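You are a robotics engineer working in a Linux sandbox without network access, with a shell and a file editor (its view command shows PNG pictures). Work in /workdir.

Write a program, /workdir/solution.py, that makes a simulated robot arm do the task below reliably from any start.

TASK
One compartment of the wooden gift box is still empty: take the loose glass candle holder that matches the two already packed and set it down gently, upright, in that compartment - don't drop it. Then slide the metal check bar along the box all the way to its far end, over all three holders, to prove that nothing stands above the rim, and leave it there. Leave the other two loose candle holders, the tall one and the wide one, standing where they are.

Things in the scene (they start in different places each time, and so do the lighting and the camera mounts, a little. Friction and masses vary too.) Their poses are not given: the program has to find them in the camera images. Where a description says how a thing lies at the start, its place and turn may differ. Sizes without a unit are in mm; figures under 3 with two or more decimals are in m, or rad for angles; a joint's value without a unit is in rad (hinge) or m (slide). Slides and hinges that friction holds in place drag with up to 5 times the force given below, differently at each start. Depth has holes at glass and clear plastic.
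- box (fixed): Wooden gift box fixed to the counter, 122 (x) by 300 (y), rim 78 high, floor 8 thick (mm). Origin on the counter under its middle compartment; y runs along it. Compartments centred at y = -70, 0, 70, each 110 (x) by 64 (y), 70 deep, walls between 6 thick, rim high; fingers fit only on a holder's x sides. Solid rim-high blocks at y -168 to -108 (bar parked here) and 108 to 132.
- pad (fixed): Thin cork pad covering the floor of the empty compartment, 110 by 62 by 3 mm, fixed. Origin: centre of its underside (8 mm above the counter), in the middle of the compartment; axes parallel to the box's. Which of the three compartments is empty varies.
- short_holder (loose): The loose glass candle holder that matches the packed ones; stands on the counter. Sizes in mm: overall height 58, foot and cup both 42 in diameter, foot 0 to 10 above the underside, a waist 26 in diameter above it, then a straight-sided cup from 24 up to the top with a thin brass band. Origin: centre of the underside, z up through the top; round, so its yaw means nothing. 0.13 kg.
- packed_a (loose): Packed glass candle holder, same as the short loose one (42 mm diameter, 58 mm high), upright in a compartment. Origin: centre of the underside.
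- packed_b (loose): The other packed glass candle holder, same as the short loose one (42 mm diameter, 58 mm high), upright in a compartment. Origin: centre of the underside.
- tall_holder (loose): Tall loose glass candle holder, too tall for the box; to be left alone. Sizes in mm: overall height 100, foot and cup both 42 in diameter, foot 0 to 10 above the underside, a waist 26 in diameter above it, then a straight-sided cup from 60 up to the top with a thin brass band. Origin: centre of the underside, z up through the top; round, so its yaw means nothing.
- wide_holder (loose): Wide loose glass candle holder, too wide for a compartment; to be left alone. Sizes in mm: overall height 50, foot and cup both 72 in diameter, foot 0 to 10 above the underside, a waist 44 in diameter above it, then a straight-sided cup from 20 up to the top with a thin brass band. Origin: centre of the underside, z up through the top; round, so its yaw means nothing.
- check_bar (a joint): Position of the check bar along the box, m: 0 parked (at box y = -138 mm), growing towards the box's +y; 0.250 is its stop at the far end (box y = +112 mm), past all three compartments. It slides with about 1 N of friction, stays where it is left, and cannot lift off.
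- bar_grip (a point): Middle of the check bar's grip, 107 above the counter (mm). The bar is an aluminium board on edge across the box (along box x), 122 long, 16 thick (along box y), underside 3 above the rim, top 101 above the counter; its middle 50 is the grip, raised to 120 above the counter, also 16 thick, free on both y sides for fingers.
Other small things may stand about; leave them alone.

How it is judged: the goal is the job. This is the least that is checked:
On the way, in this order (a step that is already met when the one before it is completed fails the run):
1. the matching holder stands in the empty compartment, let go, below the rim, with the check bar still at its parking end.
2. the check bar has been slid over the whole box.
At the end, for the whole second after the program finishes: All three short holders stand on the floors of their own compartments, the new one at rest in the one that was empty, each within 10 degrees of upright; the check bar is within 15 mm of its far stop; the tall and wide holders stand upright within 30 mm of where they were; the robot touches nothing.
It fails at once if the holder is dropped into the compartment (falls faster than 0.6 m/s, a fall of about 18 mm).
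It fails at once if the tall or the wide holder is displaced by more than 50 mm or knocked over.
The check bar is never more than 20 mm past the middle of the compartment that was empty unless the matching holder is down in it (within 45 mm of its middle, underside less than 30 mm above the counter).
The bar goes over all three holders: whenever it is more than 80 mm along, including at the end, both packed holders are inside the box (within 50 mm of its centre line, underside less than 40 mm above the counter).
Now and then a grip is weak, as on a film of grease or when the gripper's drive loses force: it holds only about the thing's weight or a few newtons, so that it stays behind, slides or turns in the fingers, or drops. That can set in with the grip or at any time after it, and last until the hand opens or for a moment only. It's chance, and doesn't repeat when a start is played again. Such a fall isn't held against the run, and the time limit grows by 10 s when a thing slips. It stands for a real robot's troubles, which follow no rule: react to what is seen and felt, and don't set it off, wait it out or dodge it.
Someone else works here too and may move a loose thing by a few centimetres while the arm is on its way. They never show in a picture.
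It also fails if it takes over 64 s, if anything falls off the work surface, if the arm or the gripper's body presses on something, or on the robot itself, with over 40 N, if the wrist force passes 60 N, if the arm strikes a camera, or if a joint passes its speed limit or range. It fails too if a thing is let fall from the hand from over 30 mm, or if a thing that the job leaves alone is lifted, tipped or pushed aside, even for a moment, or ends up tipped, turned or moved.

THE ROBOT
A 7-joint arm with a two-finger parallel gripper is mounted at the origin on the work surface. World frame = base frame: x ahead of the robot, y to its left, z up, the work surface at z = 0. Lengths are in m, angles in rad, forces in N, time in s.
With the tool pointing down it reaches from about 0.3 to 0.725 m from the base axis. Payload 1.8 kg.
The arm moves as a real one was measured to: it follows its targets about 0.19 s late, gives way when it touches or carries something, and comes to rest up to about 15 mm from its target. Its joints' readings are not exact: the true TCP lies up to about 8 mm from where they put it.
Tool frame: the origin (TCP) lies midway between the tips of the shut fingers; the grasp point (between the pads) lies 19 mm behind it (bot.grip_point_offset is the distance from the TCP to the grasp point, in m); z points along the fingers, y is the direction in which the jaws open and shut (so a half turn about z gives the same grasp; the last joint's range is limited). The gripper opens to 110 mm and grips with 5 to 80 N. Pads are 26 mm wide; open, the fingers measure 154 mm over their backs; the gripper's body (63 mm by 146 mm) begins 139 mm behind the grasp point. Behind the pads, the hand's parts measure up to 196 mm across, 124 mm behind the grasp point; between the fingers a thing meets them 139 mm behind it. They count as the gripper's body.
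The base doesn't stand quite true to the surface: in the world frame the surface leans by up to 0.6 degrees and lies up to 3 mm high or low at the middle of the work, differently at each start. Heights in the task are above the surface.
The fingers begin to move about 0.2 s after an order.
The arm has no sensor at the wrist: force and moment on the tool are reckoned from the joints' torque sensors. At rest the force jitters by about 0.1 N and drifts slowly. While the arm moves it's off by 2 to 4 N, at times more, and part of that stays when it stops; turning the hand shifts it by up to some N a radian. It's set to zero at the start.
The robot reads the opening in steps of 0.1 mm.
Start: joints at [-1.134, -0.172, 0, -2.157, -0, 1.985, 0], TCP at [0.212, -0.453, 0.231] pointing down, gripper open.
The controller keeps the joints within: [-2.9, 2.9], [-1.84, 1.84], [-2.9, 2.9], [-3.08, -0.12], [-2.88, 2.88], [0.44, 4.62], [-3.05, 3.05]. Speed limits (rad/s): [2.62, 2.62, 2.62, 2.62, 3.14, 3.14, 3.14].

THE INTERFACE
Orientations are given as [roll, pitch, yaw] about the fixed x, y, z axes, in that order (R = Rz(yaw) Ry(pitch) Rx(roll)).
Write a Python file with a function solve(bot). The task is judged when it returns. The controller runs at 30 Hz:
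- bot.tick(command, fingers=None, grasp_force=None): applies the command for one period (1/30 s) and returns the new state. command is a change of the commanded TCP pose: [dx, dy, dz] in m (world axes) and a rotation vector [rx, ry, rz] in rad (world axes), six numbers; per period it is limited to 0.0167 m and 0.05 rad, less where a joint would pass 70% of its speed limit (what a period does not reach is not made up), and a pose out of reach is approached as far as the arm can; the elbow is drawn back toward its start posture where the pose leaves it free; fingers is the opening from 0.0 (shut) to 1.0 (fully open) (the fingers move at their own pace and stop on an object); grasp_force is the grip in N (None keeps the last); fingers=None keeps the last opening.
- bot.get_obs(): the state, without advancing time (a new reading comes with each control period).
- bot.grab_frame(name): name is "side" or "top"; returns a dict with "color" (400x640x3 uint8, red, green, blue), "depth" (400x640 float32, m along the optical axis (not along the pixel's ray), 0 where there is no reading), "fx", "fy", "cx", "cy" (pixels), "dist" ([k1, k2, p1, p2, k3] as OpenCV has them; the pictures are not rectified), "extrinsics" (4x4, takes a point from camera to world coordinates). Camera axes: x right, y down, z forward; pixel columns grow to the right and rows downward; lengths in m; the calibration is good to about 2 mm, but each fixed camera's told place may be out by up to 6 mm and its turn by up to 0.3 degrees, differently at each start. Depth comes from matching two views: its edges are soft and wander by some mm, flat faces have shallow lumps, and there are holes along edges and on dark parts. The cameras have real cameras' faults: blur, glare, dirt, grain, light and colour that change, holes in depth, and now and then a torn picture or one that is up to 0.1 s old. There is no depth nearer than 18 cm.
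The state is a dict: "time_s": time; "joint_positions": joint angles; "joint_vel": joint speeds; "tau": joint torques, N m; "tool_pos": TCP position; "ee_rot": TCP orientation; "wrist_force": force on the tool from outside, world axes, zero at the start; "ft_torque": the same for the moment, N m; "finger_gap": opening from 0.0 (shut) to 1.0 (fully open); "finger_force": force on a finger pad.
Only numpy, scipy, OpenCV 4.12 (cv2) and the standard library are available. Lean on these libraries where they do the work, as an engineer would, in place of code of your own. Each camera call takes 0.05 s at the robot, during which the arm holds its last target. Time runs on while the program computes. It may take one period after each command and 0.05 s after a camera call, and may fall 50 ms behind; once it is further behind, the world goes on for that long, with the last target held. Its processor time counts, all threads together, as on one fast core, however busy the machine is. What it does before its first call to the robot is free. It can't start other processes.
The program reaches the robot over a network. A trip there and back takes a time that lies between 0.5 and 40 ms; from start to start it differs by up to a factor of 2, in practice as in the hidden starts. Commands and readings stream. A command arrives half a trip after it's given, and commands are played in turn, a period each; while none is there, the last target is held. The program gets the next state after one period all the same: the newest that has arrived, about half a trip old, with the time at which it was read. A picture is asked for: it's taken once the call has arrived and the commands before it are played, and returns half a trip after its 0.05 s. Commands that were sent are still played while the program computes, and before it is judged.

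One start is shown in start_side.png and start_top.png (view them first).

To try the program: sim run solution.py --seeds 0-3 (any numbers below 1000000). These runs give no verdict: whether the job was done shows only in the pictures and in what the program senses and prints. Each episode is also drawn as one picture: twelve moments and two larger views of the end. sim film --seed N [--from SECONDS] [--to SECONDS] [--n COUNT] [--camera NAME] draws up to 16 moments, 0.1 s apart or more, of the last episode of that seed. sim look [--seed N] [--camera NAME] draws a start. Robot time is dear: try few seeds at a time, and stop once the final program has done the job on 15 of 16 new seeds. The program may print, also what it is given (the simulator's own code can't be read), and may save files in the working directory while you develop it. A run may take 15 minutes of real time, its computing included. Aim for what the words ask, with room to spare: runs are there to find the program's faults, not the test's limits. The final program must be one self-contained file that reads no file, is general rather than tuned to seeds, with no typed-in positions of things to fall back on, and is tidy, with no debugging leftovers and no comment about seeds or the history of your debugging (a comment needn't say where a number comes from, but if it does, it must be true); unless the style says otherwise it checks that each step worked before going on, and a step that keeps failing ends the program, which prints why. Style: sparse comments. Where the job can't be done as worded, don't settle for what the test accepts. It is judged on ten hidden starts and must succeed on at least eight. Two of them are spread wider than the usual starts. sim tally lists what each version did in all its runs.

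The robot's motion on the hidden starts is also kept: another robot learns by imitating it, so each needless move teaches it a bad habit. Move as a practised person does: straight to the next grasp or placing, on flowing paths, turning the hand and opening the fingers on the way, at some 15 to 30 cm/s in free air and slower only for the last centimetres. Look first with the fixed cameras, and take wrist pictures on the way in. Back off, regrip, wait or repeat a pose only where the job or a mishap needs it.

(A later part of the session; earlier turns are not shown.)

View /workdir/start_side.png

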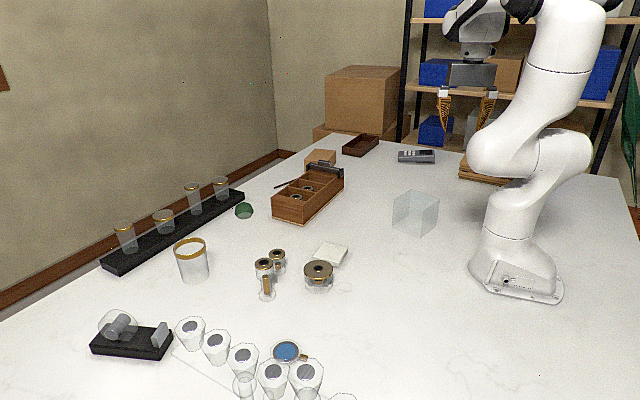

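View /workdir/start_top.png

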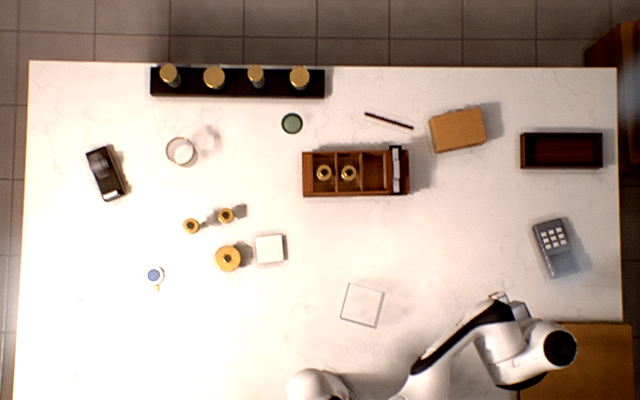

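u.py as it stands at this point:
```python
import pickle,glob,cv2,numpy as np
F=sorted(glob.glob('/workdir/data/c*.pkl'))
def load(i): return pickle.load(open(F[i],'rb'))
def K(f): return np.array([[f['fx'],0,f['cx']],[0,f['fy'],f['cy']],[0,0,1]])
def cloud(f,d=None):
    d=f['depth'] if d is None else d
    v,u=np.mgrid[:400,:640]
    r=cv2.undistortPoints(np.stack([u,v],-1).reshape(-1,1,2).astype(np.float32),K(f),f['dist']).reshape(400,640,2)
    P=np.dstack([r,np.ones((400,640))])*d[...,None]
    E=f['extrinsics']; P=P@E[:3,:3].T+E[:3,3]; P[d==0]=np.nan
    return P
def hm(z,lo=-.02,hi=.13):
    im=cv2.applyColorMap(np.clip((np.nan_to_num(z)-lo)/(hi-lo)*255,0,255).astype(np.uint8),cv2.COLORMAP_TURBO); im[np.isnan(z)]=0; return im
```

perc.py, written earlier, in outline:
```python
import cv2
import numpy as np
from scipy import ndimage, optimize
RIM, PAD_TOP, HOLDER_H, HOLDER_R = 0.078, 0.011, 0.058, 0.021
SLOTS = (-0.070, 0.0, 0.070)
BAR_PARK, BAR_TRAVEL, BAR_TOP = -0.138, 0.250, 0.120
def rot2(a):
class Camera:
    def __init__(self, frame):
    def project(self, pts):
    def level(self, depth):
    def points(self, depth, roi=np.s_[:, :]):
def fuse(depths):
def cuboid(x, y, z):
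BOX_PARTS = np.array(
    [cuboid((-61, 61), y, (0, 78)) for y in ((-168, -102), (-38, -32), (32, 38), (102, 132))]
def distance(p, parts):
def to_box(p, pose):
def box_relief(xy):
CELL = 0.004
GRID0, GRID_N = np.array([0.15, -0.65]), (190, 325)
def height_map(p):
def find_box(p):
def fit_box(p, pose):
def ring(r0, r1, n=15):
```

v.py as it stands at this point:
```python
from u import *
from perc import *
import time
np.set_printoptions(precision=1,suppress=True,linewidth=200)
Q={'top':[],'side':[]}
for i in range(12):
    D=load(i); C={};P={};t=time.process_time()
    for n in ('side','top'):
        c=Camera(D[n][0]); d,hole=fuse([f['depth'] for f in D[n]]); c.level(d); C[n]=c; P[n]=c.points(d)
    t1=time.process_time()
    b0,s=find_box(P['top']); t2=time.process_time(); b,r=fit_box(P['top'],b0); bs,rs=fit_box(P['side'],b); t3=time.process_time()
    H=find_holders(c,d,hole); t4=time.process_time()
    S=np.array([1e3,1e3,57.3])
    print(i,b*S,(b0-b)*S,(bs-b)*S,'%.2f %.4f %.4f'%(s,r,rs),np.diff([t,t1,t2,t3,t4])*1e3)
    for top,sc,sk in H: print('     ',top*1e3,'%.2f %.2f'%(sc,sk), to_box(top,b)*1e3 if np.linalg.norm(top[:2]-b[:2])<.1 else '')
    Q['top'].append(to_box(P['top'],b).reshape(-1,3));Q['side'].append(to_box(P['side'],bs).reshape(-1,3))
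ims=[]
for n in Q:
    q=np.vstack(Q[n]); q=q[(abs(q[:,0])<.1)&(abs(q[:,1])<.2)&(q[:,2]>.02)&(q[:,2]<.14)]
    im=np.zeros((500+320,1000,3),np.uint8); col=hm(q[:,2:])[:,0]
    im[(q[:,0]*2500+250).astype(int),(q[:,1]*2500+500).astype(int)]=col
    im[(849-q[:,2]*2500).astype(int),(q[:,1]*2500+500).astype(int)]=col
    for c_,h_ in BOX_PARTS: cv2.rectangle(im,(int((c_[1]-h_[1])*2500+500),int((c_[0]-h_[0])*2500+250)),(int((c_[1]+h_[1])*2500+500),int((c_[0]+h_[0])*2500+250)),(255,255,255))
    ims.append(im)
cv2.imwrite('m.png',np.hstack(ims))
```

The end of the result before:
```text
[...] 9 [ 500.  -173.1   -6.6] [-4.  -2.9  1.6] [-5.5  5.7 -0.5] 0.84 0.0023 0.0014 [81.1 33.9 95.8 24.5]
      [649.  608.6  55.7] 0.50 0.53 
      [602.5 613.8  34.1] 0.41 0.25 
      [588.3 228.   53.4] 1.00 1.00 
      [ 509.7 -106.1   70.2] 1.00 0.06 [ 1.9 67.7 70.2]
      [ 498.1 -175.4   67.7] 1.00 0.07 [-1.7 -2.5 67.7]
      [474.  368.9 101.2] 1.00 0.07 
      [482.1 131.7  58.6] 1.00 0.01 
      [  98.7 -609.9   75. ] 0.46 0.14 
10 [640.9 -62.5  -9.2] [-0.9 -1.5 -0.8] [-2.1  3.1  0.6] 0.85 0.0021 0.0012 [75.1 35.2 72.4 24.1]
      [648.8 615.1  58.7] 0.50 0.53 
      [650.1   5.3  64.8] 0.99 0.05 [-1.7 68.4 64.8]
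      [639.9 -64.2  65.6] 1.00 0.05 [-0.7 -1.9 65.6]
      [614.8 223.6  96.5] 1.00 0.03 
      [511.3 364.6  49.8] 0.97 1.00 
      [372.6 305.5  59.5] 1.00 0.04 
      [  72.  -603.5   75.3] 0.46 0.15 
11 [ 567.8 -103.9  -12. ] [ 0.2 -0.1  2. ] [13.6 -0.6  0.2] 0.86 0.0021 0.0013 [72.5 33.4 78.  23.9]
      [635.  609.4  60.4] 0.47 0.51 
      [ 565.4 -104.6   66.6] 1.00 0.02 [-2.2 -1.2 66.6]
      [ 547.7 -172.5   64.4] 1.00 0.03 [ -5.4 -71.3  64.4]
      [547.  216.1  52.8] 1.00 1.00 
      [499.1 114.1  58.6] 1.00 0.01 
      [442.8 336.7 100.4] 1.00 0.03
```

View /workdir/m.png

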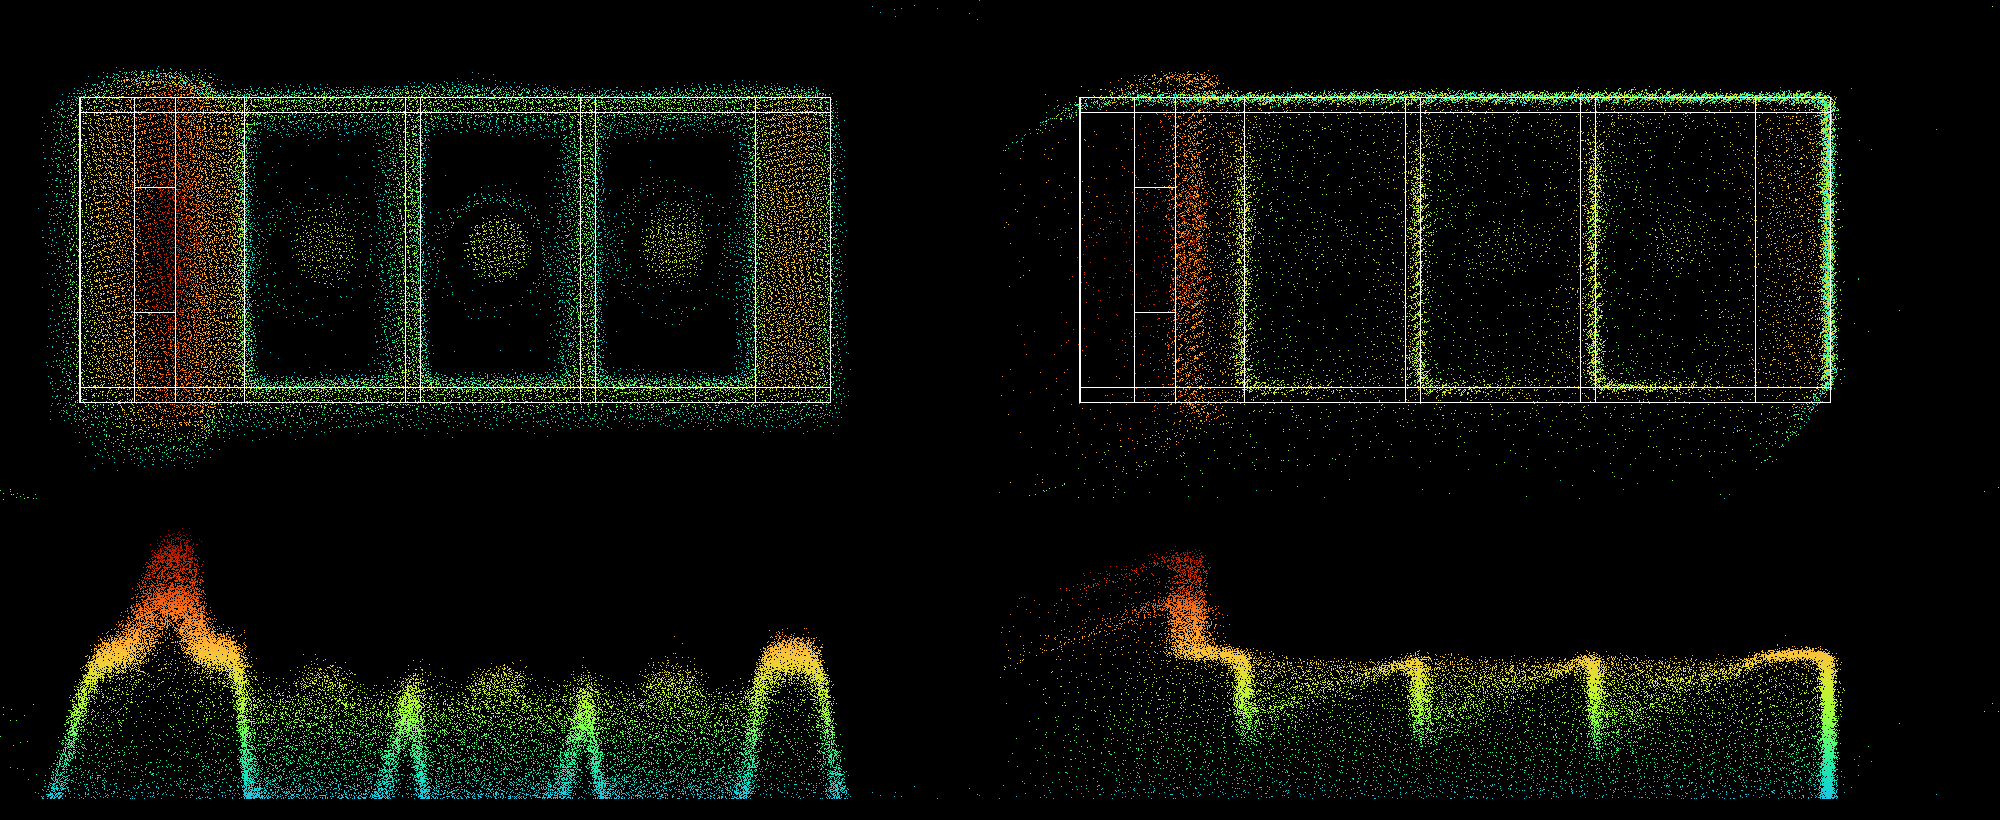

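```bash
cd /workdir; cat > v.py <<'E'
from u import *
from perc import *
from scipy.spatial.transform import Rotation as Ro
np.set_printoptions(precision=1,suppress=True,linewidth=200)
tiles=[];HQ=[]
for i in range(12):
    D=load(i); C={};P={}
    for n in ('side','top'):
        c=Camera(D[n][0]); d,hole=fuse([f['depth'] for f in D[n]]); c.level(d); C[n]=c; P[n]=c.points(d)
    b0,s=find_box(P['top']); b,r=fit_box(P['top'],b0); bs,rs=fit_box(P['side'],b)
    H=[t for t,sc,sk in find_holders(c,d,hole) if sc>.8 and sk<.5 and t[2]<.08 and np.linalg.norm(t[:2]-b[:2])>.1][0]
    H[:2]+=(bs-b)[:2]; H[2]=.058
    f=D['side'][0]; u,v=C['side'].project(H)[0].astype(int); sl=np.s_[v-15:v+25,u-20:u+20]
    im=np.zeros((240,240,3),np.uint8); im2=im.copy()
    for g in D['side']:
        q=C['side'].points(np.where(g['depth']>0,g['depth'],np.nan))-[*H[:2],0]
        q=q[(abs(q[...,0])<.039)&(abs(q[...,1])<.039)&(q[...,2]>.025)&(q[...,2]<.075)]
        for a,cc in zip(q,hm(q[:,2:],.03,.07)[:,0]):
            cv2.circle(im,(int(120-a[1]*3000),int(120-a[0]*3000)),1,cc.tolist(),-1)
    cv2.circle(im,(120,120),63,(255,255,255))
    tiles.append(np.vstack([cv2.resize(a,(240,240),interpolation=cv2.INTER_NEAREST) for a in (f['color'][sl][...,::-1],hm(cloud(f)[sl][...,2],0,.08),im)]))
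cv2.imwrite('m.png',np.vstack([np.hstack(tiles[:6]),np.hstack(tiles[6:])]))
E
python3 v.py
```

View /workdir/m.png

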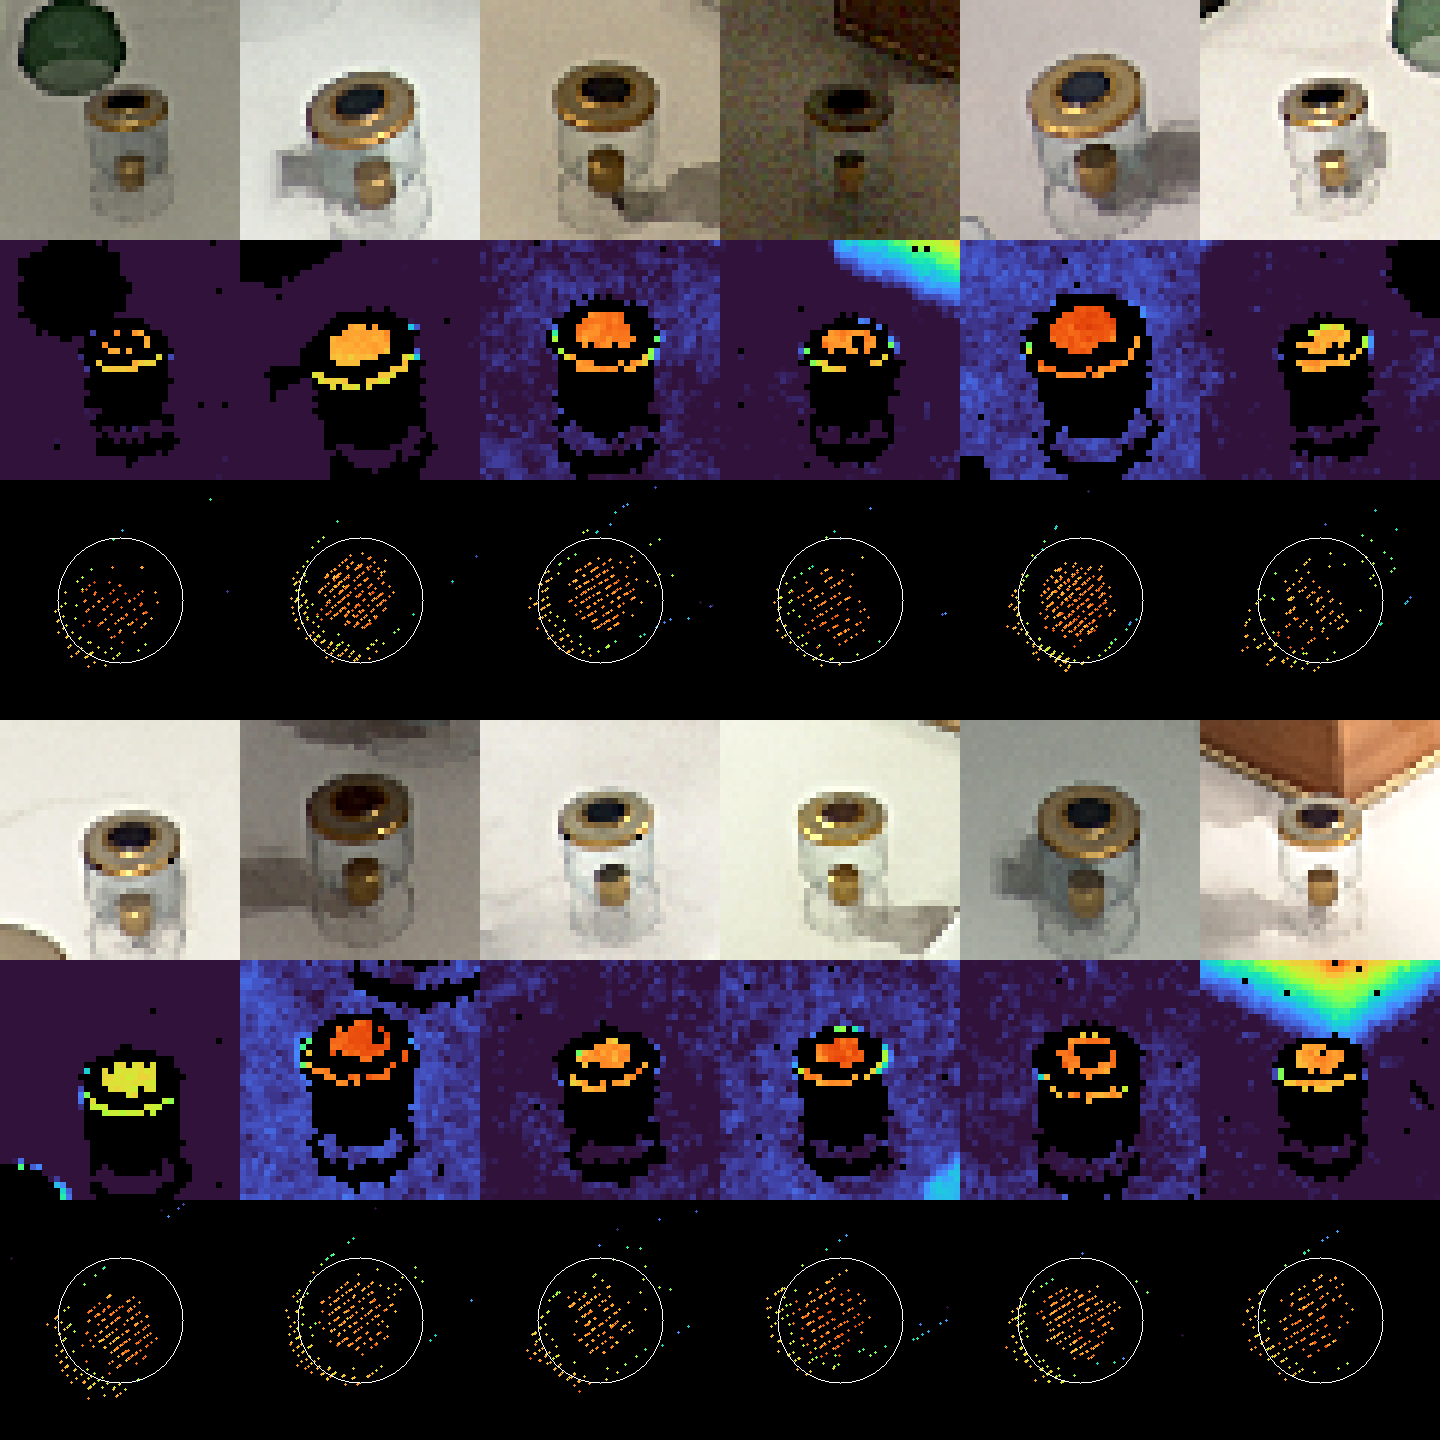

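```bash
cd /workdir; mkdir -p log; cat > probe.py <<'E'
import numpy as np, pickle, os
def solve(bot):
    o=bot.get_obs(); cur=np.r_[o['tool_pos'],o['ee_rot'][2]]; L=[];Fr=[]
    def tick(n,f=None):
        nonlocal cur
        d=n-cur; cur=n; o=bot.tick([*d[:3],0,0,d[3]],fingers=f); L.append((cur.copy(),o))
    def shot():
        a=bot.get_obs(); f=bot.grab_frame('side'); Fr.append((a,f,bot.get_obs()))
    def go(p,T,f=None,shots=()):
        a=cur.copy(); n=int(T*30)
        for i in range(1,n+1):
            s=i/n; s=s**3*(10-15*s+6*s*s); tick(a+s*(np.array(p)-a),f)
            if i-n in shots: shot()
    def rest(n=24):
        for i in range(n): tick(cur)
        shot()
    shot()
    go([.5,-.1,.24,-1.57],2.2,.65); go([.55,.28,.2,-1.57],2.0,shots=(-20,-10)); rest()
    go([.55,.28,.14,-1.57],.7); rest(15)
    go([.555,.28,.14,-1.57],.3); rest(15); go([.555,.285,.14,-1.57],.3); rest(15);go([.55,.28,.14,-1.57],.3); rest(15)
    go([.55,.28,.2,-2.3],1.0,.38); rest(15)
    go([.5,-.15,.18,-1.5],2.2,shots=(-20,-10)); rest()
    go([.5,-.28,.17,0],1.8,.3); rest()
    go([.5,-.03,.17,0],1.8); rest()
    pickle.dump((L,Fr),open('/workdir/log/probe%d.pkl'%len(os.listdir('/workdir/log')),'wb'))
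E
sim run probe.py --seeds 0
cat >> u.py <<'E'
def plot(series,fn='m.png',W=1800,H=230):
    ims=[]
    for name,t,Y in series:
        Y=np.asarray(Y,float).reshape(len(t),-1); im=np.full((H,W,3),255,np.uint8); lo,hi=np.nanmin(Y),np.nanmax(Y)+1e-9
        X=lambda a:((np.asarray(a)-t[0])/(t[-1]-t[0])*(W-70)+60).astype(int); Yp=lambda a:(H-8-(np.asarray(a)-lo)/(hi-lo)*(H-16)).astype(int)
        for s in range(int(t[0])+1,int(t[-1])+1): cv2.line(im,(X(s),0),(X(s),H),(225,)*3); cv2.putText(im,str(s),(X(s),H-2),0,.4,(0,0,0))
        for v in list(np.linspace(lo,hi,5))+[0]: cv2.line(im,(60,Yp(v)),(W,Yp(v)),(225,)*3 if v else (120,)*3); cv2.putText(im,'%.3g'%v,(0,Yp(v)+4),0,.4,(0,0,0))
        for k in range(Y.shape[1]): cv2.polylines(im,[np.c_[X(t),Yp(Y[:,k])].astype(np.int32)],False,[(0,0,255),(0,160,0),(255,0,0),(0,0,0)][k%4],1,cv2.LINE_AA)
        cv2.putText(im,name,(70,14),0,.5,(0,0,0)); ims.append(im)
    cv2.imwrite(fn,np.vstack(ims))
E
cat > v.py <<'E'
from u import *
L,Fr=pickle.load(open('log/probe0.pkl','rb'))
t=np.array([o['time_s'] for c,o in L]); c=np.array([c for c,o in L]); g=lambda k:np.array([o[k] for c,o in L]); p=g('tool_pos')
dl=np.array([np.interp(t-.19,t,c[:,k]) for k in range(4)]).T
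r=g('ee_rot'); r[:,0]=r[:,0]%(2*np.pi)-np.pi; r[:,2]-=dl[:,3]
plot([('p',t,p),('err',t,1e3*(p-dl[:,:3])),('rot',t,r*57.3),('F',t,g('wrist_force')),('gap',t,g('finger_gap')),('dt',t[1:],np.diff(t))])
print([(round(a['time_s'],3),round(b['time_s'],3)) for a,f,b in Fr], Fr[0][1].keys())
E
python3 v.py
```

View /workdir/m.png

```text
seed 0: ran (20.53 s)
  peaks (forces smoothed over 0.04 s; joint_speed as a share of its limit): {'wrist_N': 2.19, 'joint_speed': 0.55}
seed 0 drawn, picture: /workdir/pics/film_13_0.png
1 run
[(0.0, 0.058), (3.592, 3.658), (3.992, 4.058), (5.192, 5.258), (6.458, 6.525), (7.325, 7.392), (8.192, 8.258), (9.058, 9.125), (10.625, 10.692), (12.225, 12.292), (12.625, 12.692), (13.825, 13.892), (16.492, 16.558), (19.158, 19.225)] dict_keys(['color', 'depth', 'fx', 'fy', 'cx', 'cy', 'dist', 'extrinsics'])
```

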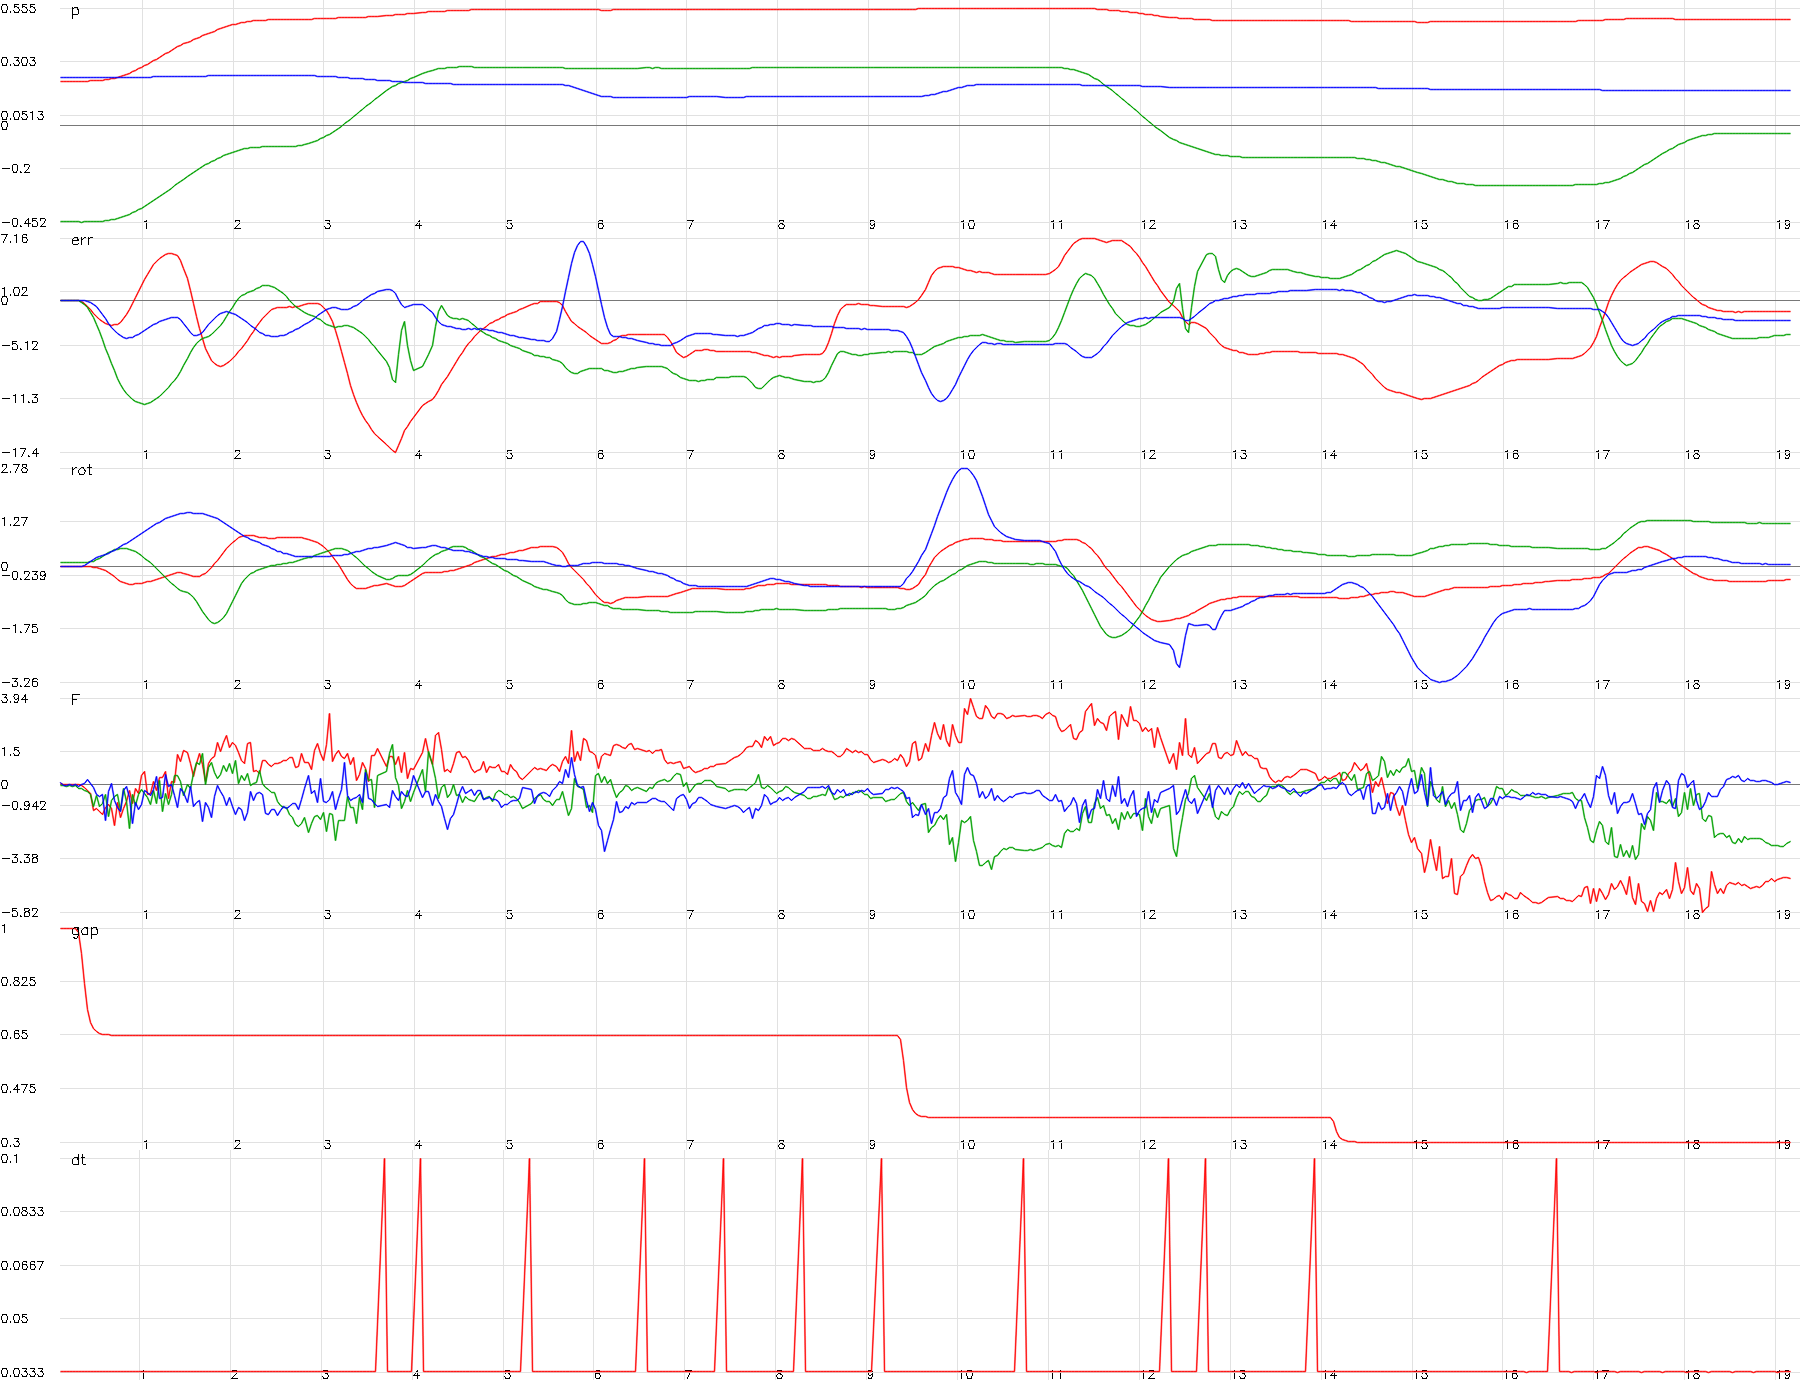

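```bash
cd /workdir; cat > v.py <<'E'
from u import *
from perc import *
from scipy.spatial.transform import Rotation as Ro
L,Fr=pickle.load(open('log/probe0.pkl','rb'))
c=Camera(Fr[0][1]); T=[]
for k in (0,3,4,8,11,12):
    a,f,b=Fr[k]; p=cloud(f).reshape(-1,3); q=(p-b['tool_pos'])@Ro.from_euler('xyz',b['ee_rot']).as_matrix()
    q=q[(abs(q[:,0])<.06)&(abs(q[:,1])<.11)&(q[:,2]>-.28)&(q[:,2]<.02)]
    im=np.zeros((900,680,3),np.uint8)
    for s in range(-28,3,2): cv2.line(im,(0,s*30+840),(680,s*30+840),(50,50,50))
    for s in range(-10,11,2): cv2.line(im,(s*20+220,0),(s*20+220,900),(50,50,50) if s else (120,120,120))
    for s in range(-4,5,2): cv2.line(im,(s*20+560,0),(s*20+560,900),(50,50,50) if s else (120,120,120))
    for x,cc in zip(q,hm(q[:,:1],-.05,.05)[:,0]):
        cv2.circle(im,(int(x[1]*2000+220),int(x[2]*3000+840)),1,cc.tolist(),-1);cv2.circle(im,(int(x[0]*2000+560),int(x[2]*3000+840)),1,cc.tolist(),-1)
    cv2.putText(im,'gap %.0f'%(b['finger_gap']*110),(5,20),0,.6,(255,255,255))
    T.append(im)
cv2.imwrite('m.png',np.vstack([np.hstack(T[:3]),np.hstack(T[3:])]))
cv2.imwrite('m2.png',np.vstack([np.hstack([Fr[k][1]['color'][...,::-1] for k in ks]) for ks in ((3,4,8),(11,12,13))]))
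E
python3 v.py
```

View /workdir/m.png

View /workdir/m2.png

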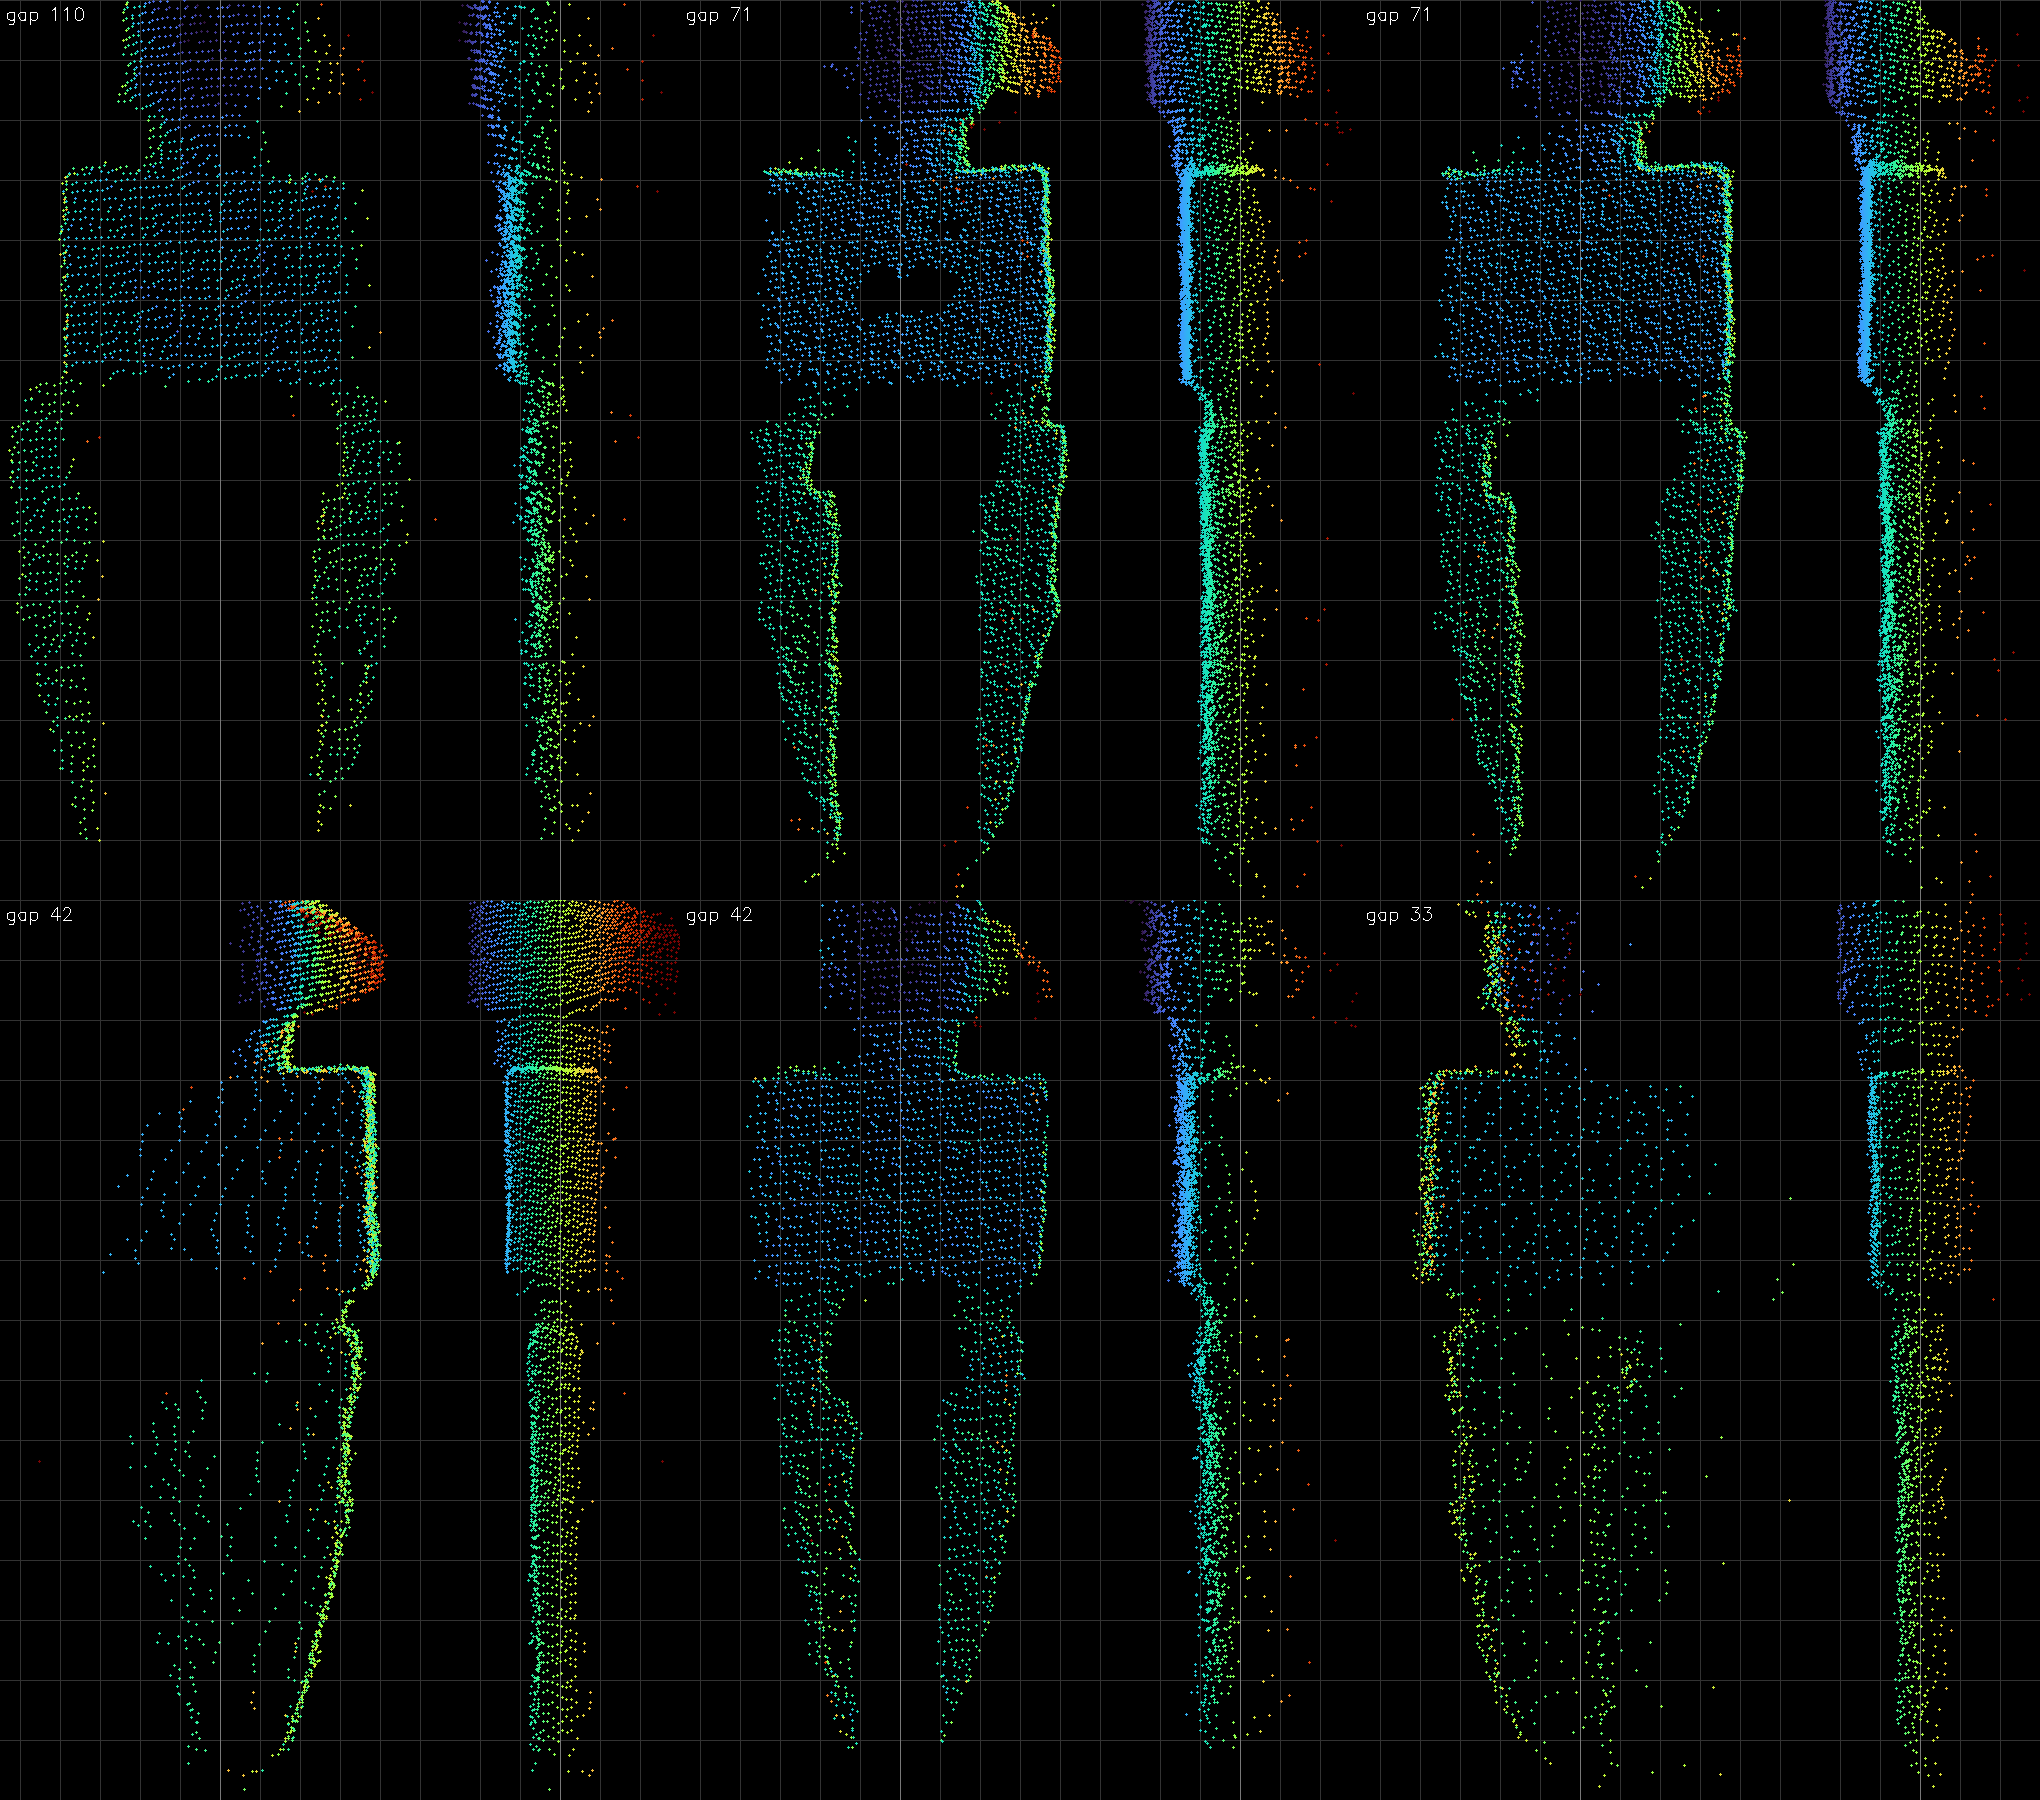

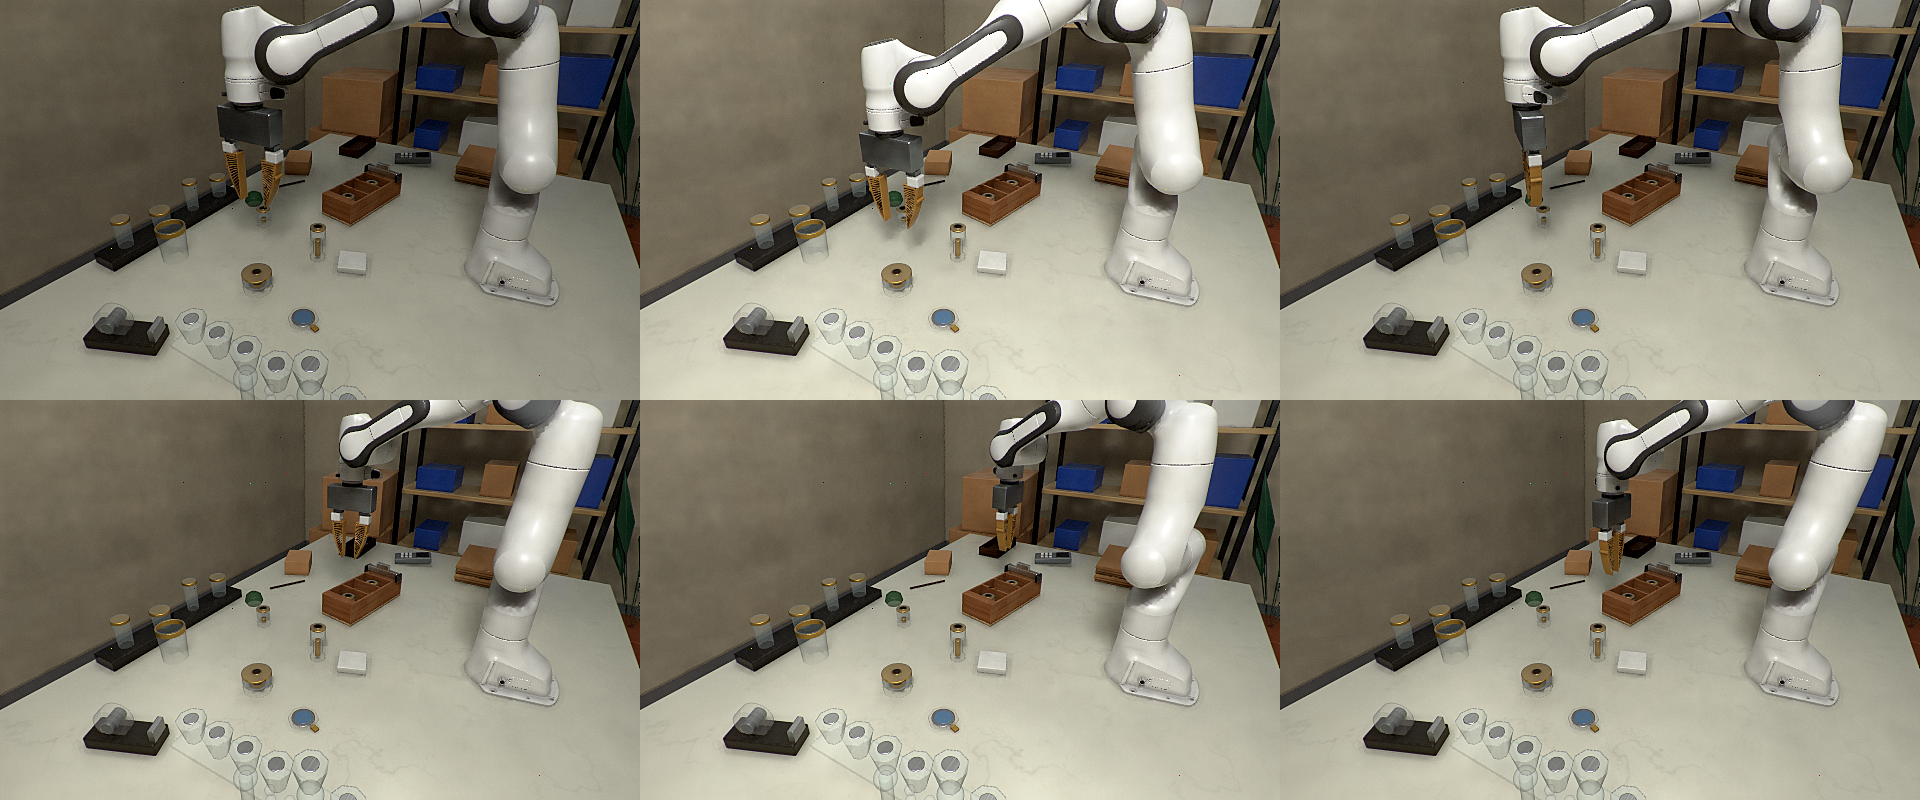

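```bash
cd /workdir; cat > v.py <<'E'
from u import *
from perc import *
from scipy.spatial.transform import Rotation as Ro
import time
np.set_printoptions(precision=1,suppress=True,linewidth=200)
BODY=np.array([cuboid((-25,25),(-73,73),(-228,-158))])
def hand_distance(q,gap,B=BODY):
    thick=np.interp(-q[:,2],[0,.08],[.004,.040])
    e=np.c_[abs(q[:,0])-.013,abs(abs(q[:,1])-(gap+thick)/2)-thick/2,q[:,2]]
    fing=np.linalg.norm(np.maximum(e,0),axis=1)+np.minimum(e.max(1),0)
    return np.where(q[:,2]<-.135,distance(q,B),fing)
def fit(f,pos,rot,gap,part=None,full=False):
    R=Ro.from_euler('xyz',rot).as_matrix(); q0=(cloud(f).reshape(-1,3)-pos)@R
    q0=q0[(abs(q0[:,0])<.07)&(abs(q0[:,1])<.12)&(q0[:,2]>-.26)&(q0[:,2]<.02)]
    s=np.zeros(3)
    for m in (.02,.008):
        q=q0-s; k=(abs(hand_distance(q,gap))<m)&((q[:,2]>-.11)|((q[:,2]<-.16)&((q[:,2]>-.21)|(abs(q[:,1])>.045))))
        if part=='b': k&=q[:,2]<-.135
        if part=='f': k&=q[:,2]>-.135
        q=q0[k]; q=q[::len(q)//600+1]
        r=optimize.least_squares(lambda s:hand_distance(q-s,gap),s,loss='cauchy',f_scale=.003,x_scale=.01,max_nfev=10); s=r.x
    if full:
        r2=optimize.least_squares(lambda v:hand_distance(q-v[:3],gap,BODY+np.array([[[0,0,0],[v[3],v[4],0]]])),[*s,0,0],loss='cauchy',f_scale=.003,x_scale=.01); return r2.x[3:]*1e3
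    return np.r_[R@s*1e3,np.median(abs(r.fun))*1e3]
A=[]
for i in range(12):
    A.append([fit(f,np.array([.211,-.4519,.23]),[np.pi,.002,-1.134],.11) for f in load(i)['side']]); print(i,np.mean(A[-1],0),np.std(A[-1],0))
print(np.mean(A,(0,1)))
L,Fr=pickle.load(open('log/probe0.pkl','rb'))
for a,f,b in Fr:
    z=(b['tool_pos'],b['ee_rot'],b['finger_gap']*.11)
    print(b['tool_pos']*1e3,(b['tool_pos']-a['tool_pos'])*1e3,fit(f,*z),fit(f,*z,'b'),fit(f,*z,'f'),fit(f,*z,full=True))
E
python3 v.py
```

```text
0 [ 5.1  1.5 -2.   2.3] [0.4 0.1 3.5 0.1]
1 [ 4.1 -2.4  4.7  2.3] [0.4 0.3 4.2 0.1]
2 [1.9 7.4 9.4 2.5] [0.4 0.3 1.2 0.1]
3 [ 5.2 -3.  -0.2  2.4] [0.3 0.7 4.  0. ]
4 [7.8 6.9 3.  2.3] [0.7 0.5 3.2 0.1]
5 [ 5.7 -0.5  4.5  2.3] [0.5 0.3 3.3 0.1]
6 [11.4  2.5 -7.   2.3] [0.1 0.1 2.6 0.1]
7 [1.3 3.5 6.3 2.2] [0.5 0.3 2.4 0.2]
8 [ 1.  -6.6  6.9  2.2] [0.2 0.3 1.  0.1]
9 [6.9 6.4 3.9 2.3] [0.2 0.2 3.6 0.1]
10 [ 4.9  8.9 -3.1  2.2] [0.7 0.4 0.4 0.1]
11 [12.2 -2.9  5.6  2.2] [0.4 0.3 0.9 0.2]
[5.6 1.8 2.7 2.3]
[ 211.  -451.9  230.1] [-0. -0. -0.] [5.  1.4 2.3 2.2] [ 4.1  1.1 -5.9  2. ] [6.6 1.2 0.1 2.3] [ 0.5 -1. ]
[518.2 156.1 213.5] [ 2.2 21.5 -2.1] [ -2.7 -14.   -3.5   1.2] [ -2.3 -14.1  -3.1   1.1] [-5.6 10.8  0.2  1.9] [-0.2 -0.9]
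[533.4 240.6 202.9] [ 2.6 12.9 -1.3] [-2.9 -7.4 -3.5  1.2] [-2.2 -7.5 -3.   1. ] [-3.7 -7.3 -3.8  1.3] [-0.1 -1.1]
[549.4 274.  195.5] [ 0.3 -0.3 -0.1] [-1.8  2.4 -5.   1.1] [-0.8  2.1 -4.8  0.9] [-2.6  3.1 -6.   1.3] [-1.1 -1.8]
[546.1 272.4 135.2] [ 0.   0.1 -0.2] [-2.3  2.2 -5.4  1.3] [-1.3  2.1 -4.6  1. ] [-3.6  2.9 -6.2  1.4] [-0.9 -2.4]
[549.2 271.1 136. ] [-0.   0.  -0.1] [-1.9  2.2 -4.7  1.2] [-1.1  2.1 -3.9  0.9] [-3.2  3.  -4.5  1.3] [-0.9 -2.4]
[548.8 275.7 137.1] [ 0.1 -0.2 -0. ] [-2.1  2.2 -5.5  1.2] [-1.3  2.1 -4.7  0.9] [-2.7  2.9 -8.3  1.3] [-0.8 -1.6]
[549.4 274.  136.6] [-0.1  0.1 -0. ] [-2.1  2.3 -6.1  1.2] [-1.3  2.  -5.6  1. ] [-2.8  2.9 -9.3  1.4] [-1.1 -1.4]
[552.9 275.3 195. ] [-0.  0. -0.] [-1.9  2.4 -6.1  1.3] [-1.3  2.2 -4.7  0.9] [ -1.6   1.8 -13.    1.3] [ 0.7 -2.7]
[512.7 -43.8 183.1] [ -3.4 -21.   -1. ] [ 3.3 19.2 -5.2  1.7] [ 4.2 19.3 -4.6  1.5] [ 1.7 19.2 -3.4  1.6] [ 0.7 -2.3]
[ 500.3 -117.4  180.4] [ -1.7 -10.    0.1] [ 2.   9.9 -4.8  1.8] [ 1.6 10.2 -5.8  1.7] [ 3.   9.6 -4.7  2. ] [0.3 1.3]
[ 494.  -147.1  181.2] [-0.  -0.1  0.1] [ 2.1  2.2 -6.1  1.9] [ 1.5  2.3 -7.2  1.5] [1.7 2.4 0.2 2.1] [0.2 1.4]
[ 493.3 -278.1  169.1] [ 0.  0. -0.] [ 2.8  4.1 -9.   1.7] [ 2.1  2.3 -5.9  1.3] [  4.    5.6 -10.4   1.5] [ 1.6 -3.7]
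[498.7 -33.9 167.7] [-0.   0.1 -0. ] [ 1.2  3.9 -5.5  1.3] [ 1.6  3.4 -4.8  1.2] [  0.8   3.4 -10.7   1.7] [-0.9 -1.2]
```

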